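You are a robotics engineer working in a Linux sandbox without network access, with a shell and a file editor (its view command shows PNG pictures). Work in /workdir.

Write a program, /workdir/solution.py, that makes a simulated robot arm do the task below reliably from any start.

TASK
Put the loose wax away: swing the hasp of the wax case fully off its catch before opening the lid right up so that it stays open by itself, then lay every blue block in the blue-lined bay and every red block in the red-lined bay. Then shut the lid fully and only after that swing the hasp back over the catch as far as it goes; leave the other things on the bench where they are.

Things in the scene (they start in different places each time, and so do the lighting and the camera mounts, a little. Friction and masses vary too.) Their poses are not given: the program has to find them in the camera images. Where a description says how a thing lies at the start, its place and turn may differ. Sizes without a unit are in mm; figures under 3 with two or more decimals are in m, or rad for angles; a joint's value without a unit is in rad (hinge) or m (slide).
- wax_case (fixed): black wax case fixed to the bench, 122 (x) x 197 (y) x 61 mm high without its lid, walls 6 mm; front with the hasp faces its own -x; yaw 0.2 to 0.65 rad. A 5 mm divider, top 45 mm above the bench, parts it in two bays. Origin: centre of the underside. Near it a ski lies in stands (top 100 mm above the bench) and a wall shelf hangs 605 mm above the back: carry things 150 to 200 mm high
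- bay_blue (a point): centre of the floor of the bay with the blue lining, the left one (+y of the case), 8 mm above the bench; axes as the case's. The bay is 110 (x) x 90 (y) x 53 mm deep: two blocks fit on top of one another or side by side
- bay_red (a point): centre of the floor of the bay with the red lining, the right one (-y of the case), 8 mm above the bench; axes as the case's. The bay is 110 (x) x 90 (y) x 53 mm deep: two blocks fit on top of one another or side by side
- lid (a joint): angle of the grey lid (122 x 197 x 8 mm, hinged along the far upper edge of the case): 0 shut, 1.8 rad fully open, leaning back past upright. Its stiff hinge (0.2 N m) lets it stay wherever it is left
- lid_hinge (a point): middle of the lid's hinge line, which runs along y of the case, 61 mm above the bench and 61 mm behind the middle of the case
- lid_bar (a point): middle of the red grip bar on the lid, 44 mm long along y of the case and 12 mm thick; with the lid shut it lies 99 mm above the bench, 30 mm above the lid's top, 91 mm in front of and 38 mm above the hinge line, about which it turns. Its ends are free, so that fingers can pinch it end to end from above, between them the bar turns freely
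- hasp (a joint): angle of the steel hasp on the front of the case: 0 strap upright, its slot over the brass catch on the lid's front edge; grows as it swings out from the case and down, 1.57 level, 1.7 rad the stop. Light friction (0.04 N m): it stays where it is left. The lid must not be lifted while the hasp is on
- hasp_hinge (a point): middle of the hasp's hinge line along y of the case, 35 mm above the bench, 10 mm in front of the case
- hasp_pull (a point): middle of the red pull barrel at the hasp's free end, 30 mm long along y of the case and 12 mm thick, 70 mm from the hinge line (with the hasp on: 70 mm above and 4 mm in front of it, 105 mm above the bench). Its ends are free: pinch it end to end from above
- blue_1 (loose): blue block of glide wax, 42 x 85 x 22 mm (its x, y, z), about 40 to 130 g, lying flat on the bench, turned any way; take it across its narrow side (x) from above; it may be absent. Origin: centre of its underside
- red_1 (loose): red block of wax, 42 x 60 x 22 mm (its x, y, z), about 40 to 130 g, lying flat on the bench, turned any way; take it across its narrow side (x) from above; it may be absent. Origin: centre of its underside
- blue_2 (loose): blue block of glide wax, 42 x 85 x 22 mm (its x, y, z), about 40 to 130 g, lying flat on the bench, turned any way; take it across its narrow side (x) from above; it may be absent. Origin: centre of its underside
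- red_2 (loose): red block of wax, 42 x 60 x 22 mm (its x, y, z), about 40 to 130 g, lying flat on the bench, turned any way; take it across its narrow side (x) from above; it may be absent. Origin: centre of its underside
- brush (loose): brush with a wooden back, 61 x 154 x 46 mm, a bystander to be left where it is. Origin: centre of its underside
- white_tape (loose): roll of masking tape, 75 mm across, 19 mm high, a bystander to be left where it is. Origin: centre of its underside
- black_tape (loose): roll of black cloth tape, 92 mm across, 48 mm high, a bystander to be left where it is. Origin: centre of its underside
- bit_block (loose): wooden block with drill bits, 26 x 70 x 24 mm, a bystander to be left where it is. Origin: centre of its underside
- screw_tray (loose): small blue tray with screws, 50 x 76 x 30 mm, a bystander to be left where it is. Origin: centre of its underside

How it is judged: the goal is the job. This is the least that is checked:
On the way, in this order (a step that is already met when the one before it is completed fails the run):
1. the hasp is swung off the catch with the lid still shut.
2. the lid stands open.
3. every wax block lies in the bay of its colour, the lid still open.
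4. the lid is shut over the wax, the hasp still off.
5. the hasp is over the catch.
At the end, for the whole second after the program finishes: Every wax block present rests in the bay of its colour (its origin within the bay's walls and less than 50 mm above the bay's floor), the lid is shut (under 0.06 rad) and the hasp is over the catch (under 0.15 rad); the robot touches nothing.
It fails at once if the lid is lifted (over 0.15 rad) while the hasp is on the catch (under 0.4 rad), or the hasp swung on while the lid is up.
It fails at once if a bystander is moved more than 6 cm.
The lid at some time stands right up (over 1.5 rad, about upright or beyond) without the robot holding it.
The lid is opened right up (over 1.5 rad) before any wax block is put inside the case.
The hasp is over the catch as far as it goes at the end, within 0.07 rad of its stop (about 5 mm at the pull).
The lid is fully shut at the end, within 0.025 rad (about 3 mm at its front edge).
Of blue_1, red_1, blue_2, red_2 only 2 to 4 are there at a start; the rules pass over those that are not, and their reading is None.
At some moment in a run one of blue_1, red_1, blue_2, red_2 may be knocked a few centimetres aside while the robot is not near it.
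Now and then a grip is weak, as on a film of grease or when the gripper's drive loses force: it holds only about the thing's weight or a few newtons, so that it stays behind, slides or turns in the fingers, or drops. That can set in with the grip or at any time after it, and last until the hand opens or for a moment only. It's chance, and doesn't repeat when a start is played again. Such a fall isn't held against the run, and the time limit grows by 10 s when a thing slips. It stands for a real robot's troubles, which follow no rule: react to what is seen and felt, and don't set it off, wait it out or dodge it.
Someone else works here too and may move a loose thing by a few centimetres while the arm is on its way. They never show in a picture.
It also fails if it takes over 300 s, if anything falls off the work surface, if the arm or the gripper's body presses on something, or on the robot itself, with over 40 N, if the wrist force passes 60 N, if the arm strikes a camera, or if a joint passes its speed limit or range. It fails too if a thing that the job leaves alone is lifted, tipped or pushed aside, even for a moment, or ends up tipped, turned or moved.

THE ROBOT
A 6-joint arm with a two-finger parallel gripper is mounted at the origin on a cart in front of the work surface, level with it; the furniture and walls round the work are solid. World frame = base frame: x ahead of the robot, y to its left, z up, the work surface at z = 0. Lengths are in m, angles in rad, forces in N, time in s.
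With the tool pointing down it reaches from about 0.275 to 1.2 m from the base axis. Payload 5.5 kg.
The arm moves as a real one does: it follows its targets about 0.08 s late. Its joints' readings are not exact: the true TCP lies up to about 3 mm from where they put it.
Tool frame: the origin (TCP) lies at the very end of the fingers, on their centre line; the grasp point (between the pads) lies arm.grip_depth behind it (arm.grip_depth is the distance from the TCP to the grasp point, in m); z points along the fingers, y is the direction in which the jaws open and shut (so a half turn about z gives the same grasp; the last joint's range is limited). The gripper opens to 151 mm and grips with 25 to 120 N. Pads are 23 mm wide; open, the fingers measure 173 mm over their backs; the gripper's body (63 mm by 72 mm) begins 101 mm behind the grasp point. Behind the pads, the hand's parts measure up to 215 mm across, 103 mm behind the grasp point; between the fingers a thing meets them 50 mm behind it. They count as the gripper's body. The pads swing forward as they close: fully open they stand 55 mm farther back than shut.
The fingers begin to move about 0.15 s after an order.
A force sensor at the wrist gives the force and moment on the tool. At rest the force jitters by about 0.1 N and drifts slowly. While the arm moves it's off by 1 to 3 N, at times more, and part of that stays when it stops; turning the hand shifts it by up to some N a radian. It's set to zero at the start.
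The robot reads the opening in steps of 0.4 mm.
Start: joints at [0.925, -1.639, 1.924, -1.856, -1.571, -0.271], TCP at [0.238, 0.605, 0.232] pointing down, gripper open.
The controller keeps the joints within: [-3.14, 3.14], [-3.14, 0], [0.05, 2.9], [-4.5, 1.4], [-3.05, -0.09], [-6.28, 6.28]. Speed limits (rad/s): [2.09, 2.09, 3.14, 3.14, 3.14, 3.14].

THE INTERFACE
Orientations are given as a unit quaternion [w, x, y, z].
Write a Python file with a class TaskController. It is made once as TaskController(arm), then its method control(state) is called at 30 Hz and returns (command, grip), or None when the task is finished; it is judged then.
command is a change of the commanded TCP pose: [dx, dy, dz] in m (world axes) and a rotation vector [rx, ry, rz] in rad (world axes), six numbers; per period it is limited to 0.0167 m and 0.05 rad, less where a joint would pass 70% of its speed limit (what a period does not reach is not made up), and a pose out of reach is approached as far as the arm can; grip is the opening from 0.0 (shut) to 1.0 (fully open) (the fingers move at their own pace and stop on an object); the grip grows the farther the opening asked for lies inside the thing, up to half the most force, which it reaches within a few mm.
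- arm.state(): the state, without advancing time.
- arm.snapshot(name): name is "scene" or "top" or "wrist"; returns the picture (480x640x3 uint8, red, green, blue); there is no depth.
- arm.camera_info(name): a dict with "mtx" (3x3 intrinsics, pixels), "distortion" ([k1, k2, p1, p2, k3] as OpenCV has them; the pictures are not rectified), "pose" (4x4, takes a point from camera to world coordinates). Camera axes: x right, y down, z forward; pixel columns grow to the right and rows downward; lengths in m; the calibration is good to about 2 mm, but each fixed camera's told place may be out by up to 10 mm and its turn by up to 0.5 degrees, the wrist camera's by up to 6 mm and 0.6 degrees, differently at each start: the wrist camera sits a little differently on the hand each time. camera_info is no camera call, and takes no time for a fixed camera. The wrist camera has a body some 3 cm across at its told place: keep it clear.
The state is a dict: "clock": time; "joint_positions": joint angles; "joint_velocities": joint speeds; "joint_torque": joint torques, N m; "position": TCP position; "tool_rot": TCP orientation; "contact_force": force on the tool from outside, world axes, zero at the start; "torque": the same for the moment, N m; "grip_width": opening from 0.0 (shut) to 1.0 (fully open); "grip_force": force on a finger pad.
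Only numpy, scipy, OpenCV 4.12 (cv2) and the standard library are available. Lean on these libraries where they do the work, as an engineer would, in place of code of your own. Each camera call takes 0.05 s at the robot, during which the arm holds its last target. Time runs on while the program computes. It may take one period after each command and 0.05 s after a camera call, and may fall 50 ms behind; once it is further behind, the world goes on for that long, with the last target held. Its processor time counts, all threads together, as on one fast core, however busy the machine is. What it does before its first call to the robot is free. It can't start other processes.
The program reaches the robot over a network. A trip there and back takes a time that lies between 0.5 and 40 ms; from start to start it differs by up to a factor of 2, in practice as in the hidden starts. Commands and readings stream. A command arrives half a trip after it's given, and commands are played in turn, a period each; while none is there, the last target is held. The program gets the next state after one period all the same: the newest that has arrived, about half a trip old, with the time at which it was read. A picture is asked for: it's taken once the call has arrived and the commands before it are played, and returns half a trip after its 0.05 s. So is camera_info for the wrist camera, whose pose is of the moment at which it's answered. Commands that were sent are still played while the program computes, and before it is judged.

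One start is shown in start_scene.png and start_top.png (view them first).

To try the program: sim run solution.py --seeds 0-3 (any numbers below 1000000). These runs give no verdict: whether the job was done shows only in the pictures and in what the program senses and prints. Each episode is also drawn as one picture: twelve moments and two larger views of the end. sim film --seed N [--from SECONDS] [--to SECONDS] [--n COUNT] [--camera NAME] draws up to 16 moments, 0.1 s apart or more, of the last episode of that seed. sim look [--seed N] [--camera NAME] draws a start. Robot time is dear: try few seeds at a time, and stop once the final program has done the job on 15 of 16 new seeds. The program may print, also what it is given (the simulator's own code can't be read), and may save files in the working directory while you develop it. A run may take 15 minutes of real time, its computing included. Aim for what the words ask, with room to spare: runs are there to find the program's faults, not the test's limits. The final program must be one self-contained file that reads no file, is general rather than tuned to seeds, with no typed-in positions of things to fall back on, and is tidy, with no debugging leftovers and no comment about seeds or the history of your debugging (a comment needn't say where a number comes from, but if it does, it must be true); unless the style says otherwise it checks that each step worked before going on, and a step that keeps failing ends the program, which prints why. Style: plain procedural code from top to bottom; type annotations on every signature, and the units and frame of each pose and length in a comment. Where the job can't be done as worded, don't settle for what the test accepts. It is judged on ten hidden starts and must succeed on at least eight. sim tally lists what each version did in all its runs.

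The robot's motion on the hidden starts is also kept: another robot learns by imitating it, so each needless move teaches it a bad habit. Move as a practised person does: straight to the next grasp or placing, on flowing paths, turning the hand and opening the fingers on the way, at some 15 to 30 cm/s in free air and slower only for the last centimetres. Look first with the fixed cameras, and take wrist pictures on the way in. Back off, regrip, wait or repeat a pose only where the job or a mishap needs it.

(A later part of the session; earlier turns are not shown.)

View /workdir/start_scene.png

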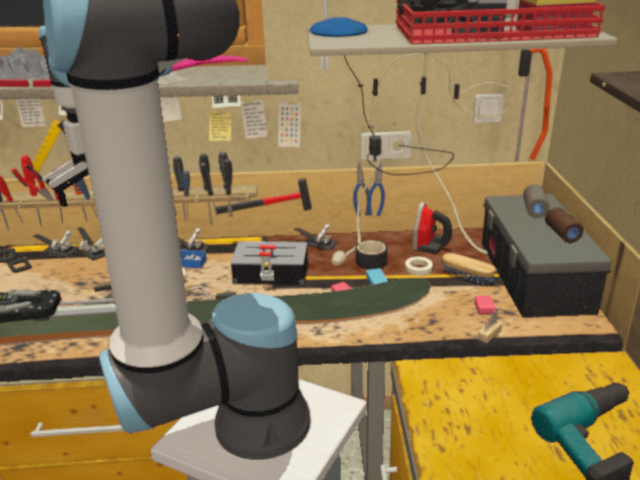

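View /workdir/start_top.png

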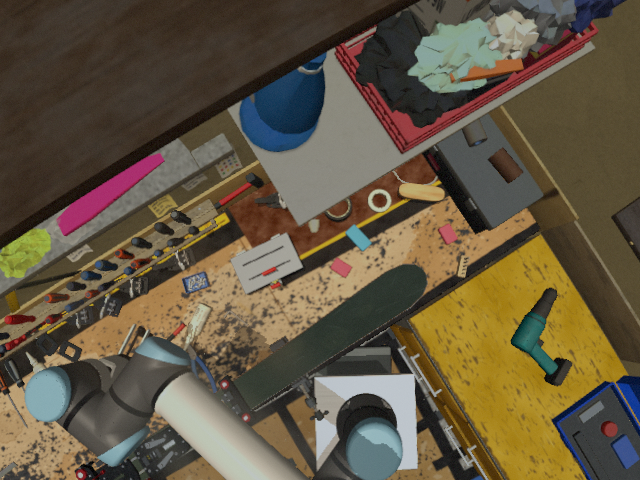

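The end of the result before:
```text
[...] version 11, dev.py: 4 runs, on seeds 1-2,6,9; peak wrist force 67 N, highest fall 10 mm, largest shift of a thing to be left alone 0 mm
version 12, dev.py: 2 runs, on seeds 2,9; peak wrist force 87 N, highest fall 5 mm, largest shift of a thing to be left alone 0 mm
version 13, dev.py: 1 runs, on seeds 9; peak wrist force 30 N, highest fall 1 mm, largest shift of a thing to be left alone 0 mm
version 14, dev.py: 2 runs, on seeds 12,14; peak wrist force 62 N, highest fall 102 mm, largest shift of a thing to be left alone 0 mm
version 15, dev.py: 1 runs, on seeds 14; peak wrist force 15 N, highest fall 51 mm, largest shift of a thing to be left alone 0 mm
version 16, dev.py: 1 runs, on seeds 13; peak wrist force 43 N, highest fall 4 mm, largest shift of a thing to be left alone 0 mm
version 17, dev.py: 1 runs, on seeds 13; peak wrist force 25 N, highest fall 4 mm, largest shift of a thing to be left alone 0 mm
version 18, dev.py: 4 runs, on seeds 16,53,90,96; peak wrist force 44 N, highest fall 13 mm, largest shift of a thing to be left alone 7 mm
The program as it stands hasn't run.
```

```bash
cd /workdir && python3 show.py d/log_21380099228.pkl; tail -70 runs.txt
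```

```bash
cd /workdir && cat show.py off3.py; ls; sim --help
```

```text
0.01-1.93 travel/glide/step [437.9 252.5 148.9] Fmax [-3.2 -0.   2.2] Fend [ 0.   0.1 -1. ] w 45.9 g 0
1.96-2.33 move_flap/travel/glide/step [441.2 256.5  99.8] Fmax [-2.3  0.9  2.1] Fend [-1.5  2.  -0.8] w 45.9 g 0
2.36-2.69 move_flap/grip/step [441.4 256.9  90.3] Fmax [-8.4  0.7  9.4] Fend [-6.6  0.8  7.8] w 28.1 g 38
2.73-3.83 move_flap/swing/glide/step [379.4 234.1  26.7] Fmax [-3.7  0.1 10.2] Fend [-3.6 -2.1  5.2] w 28.1 g 39
3.86-4.03 move_flap/release/step [379.1 234.   20.3] Fmax [-1.7 -0.8  4.9] Fend [-1.3 -0.8  3. ] w 28.8 g 29
4.06-5.05 move_flap/travel/glide/step [482.1 271.2  94.2] Fmax [-5.7 -2.1  1.7] Fend [-0.1  0.9 -1. ] w 60.1 g 0
5.08-5.42 move_flap/grip/step [483.6 272.4  84.3] Fmax [-14.3   1.4  17.7] Fend [-10.7   2.9  12.3] w 42.3 g 42
5.45-6.72 move_flap/swing/glide/step [609.7 319.1 136.2] Fmax [-16.6  -0.3   4. ] Fend [-6.6  6.1  7.1] w 42.3 g 43
6.75-6.92 move_flap/release/step [616.  321.4 133. ] Fmax [-6.   4.5  6.8] Fend [-5.1  4.4 -1.2] w 42.6 g 30
6.95-9.26 stow/approach/travel/glide/step [559.1   6.2  90.7] Fmax [-1.7  6.7  4. ] Fend [-2.4  2.  -2.9] w 60.1 g 0
9.29-10.15 stow/descend/glide/step [557.6  11.1   6.9] Fmax [-2.5  4.8 -1.7] Fend [-1.7  4.6 -0.2] w 60.1 g 0
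10.18-10.52 stow/grip/step [558.2  10.9   1.7] Fmax [-6.1  5.5 23.8] Fend [-2.8  4.8  5.1] w 39.7 g 61
10.55-12.34 stow/deliver/carry/glide/step [529.6 240.9  97.5] Fmax [-2.4  4.7  7.4] Fend [-2.4  2.2 -0.9] w 39.7 g 61
12.38-13.07 stow/deliver/lower/glide/step [529.3 242.2  16.1] Fmax [-2.5  1.  -3.6] Fend [-2.5  0.8 -0.9] w 39.7 g 61
13.11-13.31 stow/deliver/release/step [529.3 242.2  10.5] Fmax [-2.3  0.4 -2.4] Fend [-2.1  0.6  0.1] w 44.5 g 0
13.34-15.32 stow/approach/travel/glide/step [542.7 -63.4  83.1] Fmax [-1.8 -2.4  4. ] Fend [-0.3 -0.2 -1.2] w 103.1 g 0
15.35-16.25 stow/descend/glide/step [536.8 -77.1   0.6] Fmax [ 0.2 -0.4  3.9] Fend [-1.  -0.4  0.5] w 103.1 g 0
16.28-16.62 stow/grip/step [536.8 -78.6  -5.2] Fmax [ 0.1 -1.1 23.2] Fend [-1.   0.2  7.4] w 83.5 g 68
16.65-19.01 stow/deliver/carry/glide/step [564.9  23.7  96.9] Fmax [-0.2  0.4  9.2] Fend [-2.3  4.8 -1. ] w 83.5 g 70
19.04-19.83 stow/deliver/lower/glide/step [564.9  25.   -0.3] Fmax [-2.3  5.5 -2.8] Fend [-2.1  5.1 -1. ] w 83.5 g 70
19.87-19.87 stow/deliver/lower/glide/ease_off/step [565.2  24.9  -2.4] Fmax [-14.5   0.9  51.6] Fend [-14.5   0.9  51.6] w 83.5 g 73
19.90-20.07 stow/deliver/release/step [566.1  24.7  -1.8] Fmax [-10.6   2.2  59.6] Fend [-1.1  3.8  0.8] w 83.8 g 47
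20.10-21.98 stow/approach/travel/glide/step [568.1  20.6  98.6] Fmax [-3.7  4.7  0.9] Fend [-3.5 -0.2 -1.2] w 60.1 g 0
22.02-22.98 stow/descend/glide/step [565.5  17.6   6.9] Fmax [-1.4  1.1  3.8] Fend [-2.3  0.7  0.8] w 60.1 g 0
23.02-23.35 stow/grip/step [566.1  17.4   1.7] Fmax [-4.1 -0.1 23.3] Fend [-2.5  0.6  4.8] w 39.7 g 62
23.38-25.24 stow/deliver/carry/glide/step [500.4 322.4  99.7] Fmax [-2.   0.4  7.2] Fend [-3.6  2.9 -1.5] w 39.7 g 61
25.27-25.98 stow/deliver/lower/glide/step [499.9 324.   16.1] Fmax [-3.9  2.5 -2.9] Fend [-1.7  0.9 -0.3] w 39.7 g 61
26.01-26.21 stow/deliver/release/step [499.9 324.   10.5] Fmax [-2.6  0.6 -2.3] Fend [-2.   0.7  0. ] w 44.5 g 0
26.24-28.86 stow/approach/travel/glide/step [ 631.4 -158.7   91.5] Fmax [-0.8  7.3  1.5] Fend [ 0.7  4.2 -2.9] w 60.1 g 0
28.89-29.73 stow/descend/glide/step [ 620.2 -178.4   13.2] Fmax [-0.9  6.2 -0.9] Fend [ 0.3  5.  -0.8] w 60.1 g 0
29.76-30.12 stow/grip/step [ 620.1 -181.     8.2] Fmax [-3.4  8.3 23.4] Fend [-1.1  4.7  7.8] w 39.4 g 61
30.16-32.62 stow/deliver/carry/glide/step [533.4 241.5  99.8] Fmax [-1.   4.9  7.7] Fend [-3.3  3.3 -1.7] w 39.4 g 61
32.65-33.11 stow/deliver/lower/glide/step [532.5 243.4  47.9] Fmax [-2.7  0.8 -3.1] Fend [-1.5  0.3 -1.5] w 39.4 g 61
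33.14-33.31 stow/deliver/release/step [532.9 243.4  42.6] Fmax [-2.8  1.2  2.6] Fend [-1.6  0.9 -0.1] w 40.1 g 49
33.34-36.33 stow/approach/travel/glide/step [ 600.1 -244.4   67.9] Fmax [-1.9  6.2 -2.3] Fend [-0.3  3.1 -3.9] w 103.1 g 0
36.36-37.28 stow/descend/glide/step [ 566.4 -278.9    6.9] Fmax [-0.8  5.2 -2. ] Fend [-0.6  3.5 -1.9] w 103.1 g 0
37.32-37.65 stow/grip/step [ 564.2 -282.     3.7] Fmax [-4.5  5.  13.7] Fend [-0.3  3.6  4.1] w 83.5 g 69
37.68-39.92 stow/deliver/carry/glide/step [495.   40.9  97.5] Fmax [-3.7  5.8 -2.9] Fend [-2.3  4.5 -4.4] w 83.5 g 69
39.95-40.67 stow/deliver/lower/glide/step [494.8  42.2   8.6] Fmax [-2.3  3.8 -4.5] Fend [-0.4  3.2 -2.7] w 83.5 g 69
40.71-40.88 stow/deliver/release/step [494.8  42.2   3. ] Fmax [-1.4  2.6 -3.7] Fend [-1.3  2.7 -2.4] w 84.2 g 46
40.91-43.00 stow/approach/travel/glide/step [509.9  54.7  94.2] Fmax [-1.5  2.6 -4. ] Fend [-0.3  0.2 -0.7] w 60.1 g 0
43.03-44.08 stow/descend/glide/step [505.7  58.    6.9] Fmax [-2.6  2.  -2.3] Fend [-2.6  1.6 -0.2] w 66.0 g 0
44.11-44.48 stow/grip/step [506.5  57.8   1.8] Fmax [-8.1  0.7 23.8] Fend [-3.9  0.9  9.7] w 41.2 g 57
44.51-46.23 stow/deliver/carry/glide/step [516.9 329.   97.1] Fmax [-3.6  0.9 10.5] Fend [-2.4  3.2 -1.5] w 41.2 g 59
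46.27-46.79 stow/deliver/lower/glide/step [516.8 330.1  38. ] Fmax [-2.4  2.3 -3.1] Fend [-2.3  0.8 -0.7] w 41.2 g 59
46.83-46.99 stow/deliver/release/step [516.9 330.2  32.5] Fmax [-2.6  0.8 -1.8] Fend [-2.   1.  -0.8] w 41.9 g 46
47.02-48.42 move_flap/travel/glide/step [616.9 319.8 138.4] Fmax [-5.2 -0.2  2.6] Fend [-1.6  1.8 -2.1] w 60.1 g 0
48.46-48.79 move_flap/grip/step [616.8 321.3 131.6] Fmax [-7.5 27.4  9.1] Fend [-4.9 14.   3.9] w 42.3 g 42
48.83-50.56 move_flap/swing/glide/step [484.2 272.8  83.2] Fmax [-4.3 12.2  3.6] Fend [-1.5 -1.7 12.2] w 42.3 g 44
50.59-50.59 move_flap/swing/glide/ease_off/step [484.2 272.8  83.1] Fmax [-5.6 -2.9 19.4] Fend [-5.6 -2.9 19.4] w 42.3 g 45
50.62-50.79 move_flap/release/step [484.4 272.8  83.4] Fmax [-7.9 -3.4 24.2] Fend [-2.7 -0.1  0.3] w 42.6 g 31
50.83-51.82 move_flap/travel/glide/step [378.6 234.3  29.5] Fmax [-4.5  0.8  2.4] Fend [-3.2  0.9 -0.8] w 45.9 g 0
51.85-52.18 move_flap/grip/step [379.1 234.1  19.5] Fmax [-2.2 -3.1  0.9] Fend [-2.4 -2.8  0.9] w 28.1 g 39
52.22-53.78 move_flap/swing/glide/step [442.2 257.1  89.6] Fmax [-21.6  -4.4  15.4] Fend [-21.6  -4.4  15.4] w 28.1 g 41
53.82-53.82 move_flap/swing/glide/ease_off/step [442.3 257.2  89.6] Fmax [-23.9  -5.6  16. ] Fend [-23.9  -5.6  16. ] w 28.1 g 41
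53.85-54.02 move_flap/release/step [441.8 257.   89.6] Fmax [-24.5  -6.2  14.7] Fend [-9.7 -2.2  1.3] w 28.8 g 28
54.05-54.51 travel/glide/step [442.6 257.2 133.8] Fmax [-2.6  1.7  1.9] Fend [-2.   0.1  2.4] w 45.9 g 0
54.54-54.54  [442.8 257.3 137.9] Fmax [-1.8  0.1  2.8] Fend [-1.8  0.1  2.8] w 45.9 g 0
seed 13 drawn, picture: /workdir/pics/film_25_13.png
1 run
seed 90: ran (50.47 s, 0.11 s of it while the program computed)
  peaks (forces smoothed over 0.04 s; joint_speed as a share of its limit): {'wrist_N': 19.84, 'joint_speed': 0.4}; upsets: ['blue_1 was moved 30 mm at 7.9 s', 'blue_1 knocked at 43.7 s']
  printed:
    /workdir/d/log_21379929591.pkl
    0.01 find_case [0.5319 0.3011 0.     0.4144]
    1.94 find_case [0.5236 0.3052 0.     0.3789]
    4.04 find_angle ('hasp', 1.48)
    6.87 find_angle ('lid', 1.58)
    19.66 plan_grasp [ 0.563 -0.307  0.013 -2.466  0.911  0.14 ] w42 False False
    19.66 plan_grasp [ 0.563 -0.307  0.013 -2.466  0.911  0.14 ] w42 False False
    22.91 plan_grasp [ 0.559 -0.316  0.013 -2.08   0.846  0.14 ] w42 False False
    28.63 halfway_pose [ 0.486  0.075  0.013 -1.192  0.846  0.14 ]
    A red block slipped out of the fingers.
    29.43 plan_grasp [ 0.573 -0.273  0.012 -2.122  0.685  0.14 ] w42 True False
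    29.94 plan_grasp [ 0.607 -0.242  0.008 -2.378  0.663  0.   ] w42 True False
    35.47 plan_grasp [ 0.607 -0.242  0.008 -2.378  0.663  0.   ] w42 True False
    35.70 plan_grasp [ 0.606 -0.243  0.008 -2.392  0.67   0.   ] w42 True False
    38.62 plan_grasp [ 0.606 -0.243  0.008 -2.392  0.67   0.   ] w42 True False
    38.86 plan_grasp [ 0.607 -0.242  0.008 -2.382  0.663  0.   ] w42 True False
    41.83 plan_grasp [ 0.607 -0.242  0.008 -2.382  0.663  0.   ] w42 True False
    42.06 plan_grasp [ 0.607 -0.242  0.008 -2.393  0.67   0.   ] w42 True False
    45.08 plan_grasp [ 0.607 -0.242  0.008 -2.393  0.67   0.   ] w42 True False
    45.32 plan_grasp [ 0.607 -0.242  0.008 -2.386  0.664  0.   ] w42 True False
    A red block slipped out of the fingers.
    Giving up: a red block does not get into its bay.
seed 96: ran (50.02 s, 0.32 s of it while the program computed)
  peaks (forces smoothed over 0.04 s; joint_speed as a share of its limit): {'wrist_N': 25.86, 'joint_speed': 0.57}
  printed:
    /workdir/d/log_21379912850.pkl
    0.01 find_case [0.5017 0.3079 0.     0.4491]
    1.89 find_case [0.5051 0.3089 0.     0.4067]
    3.98 find_angle ('hasp', 1.48)
    6.88 find_angle ('lid', 1.67)
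    25.64 plan_grasp [ 0.513 -0.302  0.009 -2.298  0.886  0.14 ] w85 False False
    25.64 plan_grasp [ 0.513 -0.302  0.009 -2.298  0.886  0.14 ] w85 False False
    28.66 plan_grasp [ 0.508 -0.305  0.009 -2.3    0.903  0.14 ] w85 False False
    31.82 halfway_pose [ 0.517  0.053  0.009 -1.164  0.903  0.14 ]
    44.72 find_angle ('lid', np.float64(0.0))
    48.22 find_angle ('hasp', 0.01)
seed 53: ran (45.62 s, 0.2 s of it while the program computed)
  peaks (forces smoothed over 0.04 s; joint_speed as a share of its limit): {'wrist_N': 25.53, 'joint_speed': 0.57}
  printed:
    /workdir/d/log_21379919269.pkl
    0.01 find_case [0.5117 0.3281 0.     0.6252]
    1.89 find_case [0.5117 0.3349 0.     0.6166]
    3.98 find_angle ('hasp', 1.47)
    6.81 find_angle ('lid', 1.57)
    26.29 halfway_pose [ 0.513  0.091  0.004 -0.954  0.71   0.07 ]
    34.73 lowering by feel
    40.38 find_angle ('lid', np.float64(0.0))
    43.81 find_angle ('hasp', 0.01)
seed 16: ran (55.85 s, 0.42 s of it while the program computed)
  peaks (forces smoothed over 0.04 s; joint_speed as a share of its limit): {'wrist_N': 44.1, 'joint_speed': 0.57}; upsets: ['blue_1 was moved 20 mm at 9.9 s']
  printed:
    /workdir/d/log_21380099228.pkl
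    0.01 find_case [0.5121 0.2771 0.     0.3557]
    1.96 find_case [0.5147 0.2831 0.     0.3452]
    4.06 find_angle ('hasp', 1.49)
    6.95 find_angle ('lid', 1.67)
    16.65 halfway_pose [ 0.565  0.025 -0.006 -1.226 -0.211  0.   ]
    37.68 halfway_pose [ 0.495  0.042  0.003 -1.226  0.818  0.   ]
    50.83 find_angle ('lid', np.float64(0.0))
    54.05 find_angle ('hasp', 0.01)
seed 16 drawn, picture: /workdir/pics/film_29_16.png
seed 53 drawn, picture: /workdir/pics/film_29_53.png
seed 90 drawn, picture: /workdir/pics/film_29_90.png
seed 96 drawn, picture: /workdir/pics/film_29_96.png
4 run
```

```text
import sys,pickle,glob,os,numpy as np,cv2,itertools
np.set_printoptions(precision=1,suppress=True,linewidth=200)
f=sys.argv[1] if sys.argv[1]!='last' else max(glob.glob('d/log_*'),key=os.path.getmtime)
from ld import load;L=load(f)
if len(sys.argv)>2:
    for st,p,o,n in L['st'][::int(sys.argv[4]) if len(sys.argv)>4 else 1]:
        if float(sys.argv[2])<=st['clock']<=float(sys.argv[3]):print('%.2f'%st['clock'],n,st['position']*1e3,(p[:3]-st['position'])*1e3,'F',st['contact_force'],'w %.1f/%.0f g %.0f'%(st['grip_width']*151,o*1e3,st['grip_force']))
else:
    for n,g in itertools.groupby(L['st'],lambda x:x[3]):
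        g=list(g);F=np.array([x[0]['contact_force'] for x in g]);st=g[-1][0]
        print('%.2f-%.2f'%(g[0][0]['clock'],st['clock']),n,st['position']*1e3,'Fmax',F[np.argmax((F**2).sum(1))],'Fend',F[-1],'w %.1f g %.0f'%(st['grip_width']*151,st['grip_force']))
    ims=[cv2.putText(cv2.cvtColor(v[2],cv2.COLOR_HSV2BGR)[80:400,130:560].copy(),'%.1f'%v[0],(5,20),0,.7,(0,255,0),2) for v in L['views'] if v[1]=='wrist'][1:]
    while len(ims)%4:ims.append(ims[0]*0)
    cv2.imwrite('d/a.png',np.vstack([np.hstack(ims[k:k+4]) for k in range(0,len(ims),4)]))
exec(open('off.py').read().split('sh=[]')[0])
ims=[];n=two=0
for k in range(120):
    a=A();a.k=k;r=TaskController(a).robot;v=look(r,'top');i=cv2.imread(f'looks/top_{k}.png')
    try:
        c=find_case(v)
        B=Bench(c,[x for col in BAYS for x in find_blocks(v,c,col)],v,find_room(v,c),find_bystanders(v))
        i[B.room<-ROOM,0]=200
        for b in B.blocks:
            cv2.circle(i,project(v,b.place[None,:3])[0].astype(int),3,(0,0,0),-1)
        for p,z in B.bystanders:cv2.polylines(i,[(silhouette(v,box_corners(p,z))).astype(int)],True,(255,0,255))
        while B.blocks:
            b=next_block(B);g=plan_grasp(B,b,c[3]);n+=1;two+=not g.direct
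            if not g.roomy:print(k,'tight',g.pose,g.width,clearance(B,b,g.pose[None],hand_points(g.opening)))
            B.blocks.remove(b)
    except Failure as e:print(k,e)
    ims.append(cv2.putText(i[195:320,290:490].copy(),str(k),(0,12),0,.45,(0,255,0)))
print(n,two)
cv2.imwrite('d/c.png',np.vstack([np.hstack(ims[k:k+8]) for k in range(24,120,8)]))
cal.py
clear.py
d
dev.py
drop.txt
ed.py
g.py
go.sh
harness.txt
ld.py
looks
mock.py
off.py
off2.py
off3.py
pics
probe.py
rad.py
reg.py
runs.txt
show.py
side.txt
solution.py
start_scene.png
start_top.png
t.py
usage: sim [-h] {run,look,film,tally} ...

positional arguments:
  {run,look,film,tally}

options:
  -h, --help            show this help message and exit
```

```bash
cd /workdir && python3 show.py d/log_21380099228.pkl 19.6 20.2; python3 show.py d/log_21380099228.pkl 16.2 16.9; python3 show.py d/log_21380099228.pkl >/dev/null; cp d/a.png d/b.png; python3 show.py d/log_21379929591.pkl | sed -n 18,80p
```

View /workdir/d/b.png

View /workdir/d/a.png

```text
19.60 stow/deliver/lower/glide/step [565.   25.   23.6] [  0.   -0.  -15.4] F [-2.4  3.8 -0.4] w 83.5/79 g 70
19.63 stow/deliver/lower/glide/step [565.   25.   18.6] [  0.   -0.  -12.3] F [-2.5  4.6 -0.6] w 83.5/79 g 70
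19.67 stow/deliver/lower/glide/step [565.   25.   13.8] [ 0.1 -0.  -9.8] F [-2.4  4.5 -0.5] w 83.5/79 g 70
19.70 stow/deliver/lower/glide/step [564.8  25.    9.7] [ 0.2 -0.  -8.2] F [-1.9  4.2 -3. ] w 83.5/79 g 70
19.73 stow/deliver/lower/glide/step [564.6  25.1   6.8] [ 0.4 -0.1 -7.5] F [-2.2  4.2 -1.3] w 83.5/79 g 70
19.77 stow/deliver/lower/glide/step [564.7  25.1   4.2] [ 0.4 -0.1 -7.3] F [-2.1  4.5 -0.5] w 83.5/79 g 70
19.80 stow/deliver/lower/glide/step [564.8  25.    1.9] [ 0.3 -0.1 -7.3] F [-1.5  5.2 -0.7] w 83.5/79 g 70
19.83 stow/deliver/lower/glide/step [564.9  25.   -0.3] [ 0.2 -0.  -5.4] F [-2.1  5.1 -1. ] w 83.5/79 g 70
19.87 stow/deliver/lower/glide/ease_off/step [565.2  24.9  -2.4] [0. 0. 0.] F [-14.5   0.9  51.6] w 83.5/79 g 73
19.90 stow/deliver/release/step [566.7  24.6  -3.1] [-1.5  0.3  0.7] F [-10.6   2.2  59.6] w 83.5/103 g 74
19.93 stow/deliver/release/step [567.4  24.4  -2.6] [-2.3  0.4  0.2] F [ 1.4  6.4 24. ] w 83.5/103 g 71
19.97 stow/deliver/release/step [567.1  24.5  -2. ] [-1.9  0.4 -0.4] F [-1.   4.4  6.2] w 83.5/103 g 70
20.00 stow/deliver/release/step [566.4  24.6  -1.8] [-1.3  0.3 -0.6] F [-0.7  5.2  6.2] w 83.5/103 g 70
20.03 stow/deliver/release/step [566.2  24.6  -1.8] [-1.   0.2 -0.6] F [-0.4  4.8  6.2] w 83.5/103 g 70
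20.07 stow/deliver/release/step [566.1  24.7  -1.8] [-1.   0.2 -0.6] F [-1.1  3.8  0.8] w 83.8/103 g 47
20.10 stow/approach/travel/glide/step [565.7  24.7  -2. ] [-0.5  0.1  0.6] F [-2.2  4.5  0.7] w 88.6/103 g 0
16.22 stow/descend/glide/step [537.  -76.6   2.9] [-0.7 -1.4 -7.4] F [-0.7 -0.5  1. ] w 103.1/103 g 0
16.25 stow/descend/glide/step [536.8 -77.1   0.6] [-0.6 -1.2 -6.4] F [-1.  -0.4  0.5] w 103.1/103 g 0
16.28 stow/grip/step [536.6 -77.5  -1.6] [-0.4 -0.8 -4.1] F [-0.8 -0.2  0.6] w 103.1/79 g 0
16.32 stow/grip/step [536.3 -77.9  -3.7] [-0.1 -0.4 -2. ] F [-0.5 -0.6 -0.3] w 103.1/79 g 0
16.35 stow/grip/step [536.  -78.1  -5.1] [ 0.2 -0.2 -0.6] F [-0.6 -0.8 -1.1] w 103.1/79 g 0
16.38 stow/grip/step [535.8 -78.2  -5.8] [ 0.3 -0.1  0. ] F [-0.5 -0.1 -0.1] w 103.1/79 g 0
16.42 stow/grip/step [535.8 -78.2  -6. ] [ 0.3 -0.1  0.2] F [-0.5 -0.3  0.1] w 103.1/79 g 0
16.45 stow/grip/step [535.9 -78.2  -5.9] [ 0.2 -0.   0.2] F [-0.4 -0.1  0.5] w 102.4/79 g 0
16.48 stow/grip/step [536.  -78.3  -5.9] [ 0.1 -0.   0.1] F [-0.2 -0.2  0.2] w 98.0/79 g 0
16.52 stow/grip/step [536.1 -78.3  -5.8] [ 0.1 -0.   0.1] F [-0.4 -0.3  0.2] w 92.6/79 g 0
16.55 stow/grip/step [536.1 -78.3  -5.8] [0. 0. 0.] F [-0.4 -0.3  0.3] w 87.5/79 g 0
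16.58 stow/grip/step [536.4 -78.4  -5.5] [-0.2  0.1 -0.2] F [ 0.1 -1.1 23.2] w 83.5/79 g 65
16.62 stow/grip/step [536.8 -78.6  -5.2] [-0.7  0.3 -0.6] F [-1.   0.2  7.4] w 83.5/79 g 68
16.65 stow/deliver/carry/glide/step [536.8 -78.5  -5.2] [-0.7  0.3  0.4] F [-0.2  0.4  9.2] w 83.5/79 g 69
16.74 stow/deliver/carry/glide/step [536.8 -78.5  -5.2] [-0.7  0.3  2.4] F [-0.   0.3  9. ] w 83.5/79 g 69
16.77 stow/deliver/carry/glide/step [536.7 -78.5  -5. ] [-0.5  0.2  5.3] F [ 0.5 -0.7 -0.5] w 83.5/79 g 70
16.81 stow/deliver/carry/glide/step [536.2 -78.3  -4.5] [-0.1  0.   8.7] F [-0.6 -0.2 -1.4] w 83.5/79 g 69
16.84 stow/deliver/carry/glide/step [535.9 -78.2  -3. ] [ 0.3 -0.1 12.2] F [-0.7 -0.8 -1.3] w 83.5/79 g 70
16.88 stow/deliver/carry/glide/step [535.7 -78.1  -0.4] [ 0.5 -0.1 15.7] F [-0.5 -0.6 -1.9] w 83.5/79 g 70
16.27-16.64 stow/grip/step [553.7 -73.1   3.8] Fmax [-4.3  1.5 23.3] Fend [-0.1  0.7  7.2] w 39.4 g 62
16.68-18.93 stow/deliver/carry/glide/step [506.8 344.5  95.2] Fmax [-0.   0.6  7.1] Fend [ 0.3  4.7 -3.1] w 39.4 g 62
18.97-19.43 stow/deliver/lower/glide/step [506.7 345.3  48.1] Fmax [-0.2  4.  -2.9] Fend [ 0.3  2.6 -1.1] w 39.4 g 62
19.46-19.62 stow/deliver/release/step [506.7 345.3  42.5] Fmax [ 0.1  1.9 -3.4] Fend [ 0.5  1.9 -0.9] w 40.1 g 48
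19.66-22.88 stow/approach/travel/glide/step [ 604.3 -260.9   75.7] Fmax [ 5.  -5.3  3.1] Fend [ 3.  -3.1 -0.1] w 63.1 g 0
22.91-28.13 stow/descend/glide/step [ 560.2 -313.6   15.1] Fmax [ 4.6 -2.2  0.6] Fend [ 4.2 -2.2  1.1] w 80.9 g 0
28.17-28.60 stow/grip/step [ 560.3 -317.    14.7] Fmax [ 2.1 -3.7 19.4] Fend [ 1.5 -3.8 18.6] w 48.8 g 55
28.63-29.12 stow/deliver/carry/glide/step [ 572.9 -274.8   55.4] Fmax [ 1.4 -9.2 25.3] Fend [ 4.6 -2.3 -1.1] w 44.5 g 54
29.16-29.19 stow/deliver/carry/glide/ease_off/step [ 576.  -266.1   71.5] Fmax [ 5.6 -1.9 -2.6] Fend [ 2.6 -1.4 -1.3] w 44.5 g 54
29.23-29.39 stow/deliver/release/step [ 574.3 -269.8   63.1] Fmax [ 7.8  2.7 15.6] Fend [ 4.  -2.4 -0.7] w 45.2 g 44
29.43-29.91 stow/approach/travel/glide/step [ 586.1 -236.1   71.5] Fmax [ 4.3 -4.   0.8] Fend [ 4.3 -1.6  1.1] w 66.0 g 0
29.94-34.93 stow/descend/glide/step [ 611.8 -237.5   17.3] Fmax [ 4.1 -0.7  8.6] Fend [ 4.1 -0.7  8.6] w 60.1 g 4
34.97-34.97 stow/descend/glide/ease_off/step [ 611.6 -238.1   16.9] Fmax [ 5.2  0.8 16.7] Fend [ 5.2  0.8 16.7] w 60.1 g 7
35.00-35.00 stow/release/step [ 611.5 -238.8   16.5] Fmax [ 5.6  1.9 24.1] Fend [ 5.6  1.9 24.1] w 60.1 g 10
35.03-35.43 stow/travel/glide/step [ 631.  -219.9   50.9] Fmax [ 3.4 -0.3 16.3] Fend [ 4.  -1.3  2.2] w 60.1 g 0
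35.47-35.67 stow/approach/travel/glide/step [ 635.3 -214.9   64.6] Fmax [ 4.9 -0.5  2.4] Fend [ 1.2 -4.3  0.3] w 60.1 g 0
35.70-38.09 stow/descend/glide/step [ 611.2 -238.2   16.6] Fmax [ 3.7 -1.1  6.7] Fend [ 3.7 -1.1  6.7] w 60.1 g 3
38.12-38.12 stow/descend/glide/ease_off/step [ 611.  -238.8   16.1] Fmax [ 4.7  0.2 15.2] Fend [ 4.7  0.2 15.2] w 60.1 g 7
38.16-38.16 stow/release/step [ 610.8 -239.5   15.7] Fmax [ 5.9  1.1 22.6] Fend [ 5.9  1.1 22.6] w 60.1 g 10
38.19-38.59 stow/travel/glide/step [ 630.8 -220.7   49.9] Fmax [ 3.6 -0.8 15.6] Fend [ 3.4 -1.1  2. ] w 60.1 g 0
38.62-38.83 stow/approach/travel/glide/step [ 635.1 -215.8   63.7] Fmax [ 4.4 -1.   2.2] Fend [ 2.1 -3.2  0.1] w 60.1 g 0
38.86-41.29 stow/descend/glide/step [ 611.4 -237.9   15.7] Fmax [ 4.5 -0.6  7.1] Fend [ 4.5 -0.6  7.1] w 60.1 g 3
41.33-41.33 stow/descend/glide/ease_off/step [ 611.1 -238.5   15.2] Fmax [ 5.   0.3 15.6] Fend [ 5.   0.3 15.6] w 60.1 g 7
41.36-41.36 stow/release/step [ 611.  -239.2   14.9] Fmax [ 5.7  0.8 22.5] Fend [ 5.7  0.8 22.5] w 60.1 g 9
41.39-41.79 stow/travel/glide/step [ 630.6 -220.4   49.3] Fmax [ 3.7 -0.8 15.5] Fend [ 3.4 -0.8  2.7] w 60.1 g 0
41.83-42.02 stow/approach/travel/glide/step [ 634.7 -215.6   63.2] Fmax [ 4.1 -1.7  2. ] Fend [ 1.1 -3.3 -0.7] w 60.1 g 0
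42.06-44.55 stow/descend/glide/step [ 610.5 -239.    15.1] Fmax [ 4.5 -0.7  8.8] Fend [ 4.5 -0.7  8.8] w 60.1 g 4
44.58-44.58 stow/descend/glide/ease_off/step [ 610.3 -239.6   14.6] Fmax [ 5.1  0.2 17.2] Fend [ 5.1  0.2 17.2] w 60.1 g 7
44.62-44.62 stow/release/step [ 610.2 -240.2   14.3] Fmax [ 5.7  1.4 24.4] Fend [ 5.7  1.4 24.4] w 60.1 g 10
44.65-45.05 stow/travel/glide/step [ 630.2 -221.5   48.5] Fmax [ 3.6 -0.8 16.4] Fend [ 4.8 -1.2  1.5] w 60.1 g 0
45.08-45.28 stow/approach/travel/glide/step [ 634.2 -216.8   62.4] Fmax [ 4.1 -1.1  2.2] Fend [ 2.8 -3.6 -0.4] w 60.1 g 0
45.32-47.82 stow/descend/glide/step [ 610.7 -238.8   14.2] Fmax [ 4.5 -1.1  8. ] Fend [ 4.5 -1.1  8. ] w 60.1 g 4
47.85-47.85 stow/descend/glide/ease_off/step [ 610.4 -239.4   13.7] Fmax [ 5.1  0.2 16. ] Fend [ 5.1  0.2 16. ] w 60.1 g 7
47.88-48.25 stow/grip/step [ 610.9 -239.7   14.3] Fmax [ 5.5  1.3 23.3] Fend [ 3.5 -1.8  8.1] w 38.6 g 61
48.28-48.88 stow/deliver/carry/glide/step [ 642.  -210.2   78.5] Fmax [ 3.5 -2.   7.9] Fend [ 3.4 -2.1  0.8] w 36.1 g 0
48.91-49.08 stow/deliver/release/step [ 643.7 -208.3   85.9] Fmax [ 4.  -2.   2.8] Fend [ 3.  -2.4 -0. ] w 36.4 g 0
49.11-49.11  [ 643.6 -208.3   85.7] Fmax [ 3.  -2.1  0. ] Fend [ 3.  -2.1  0. ] w 41.2 g 0
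```

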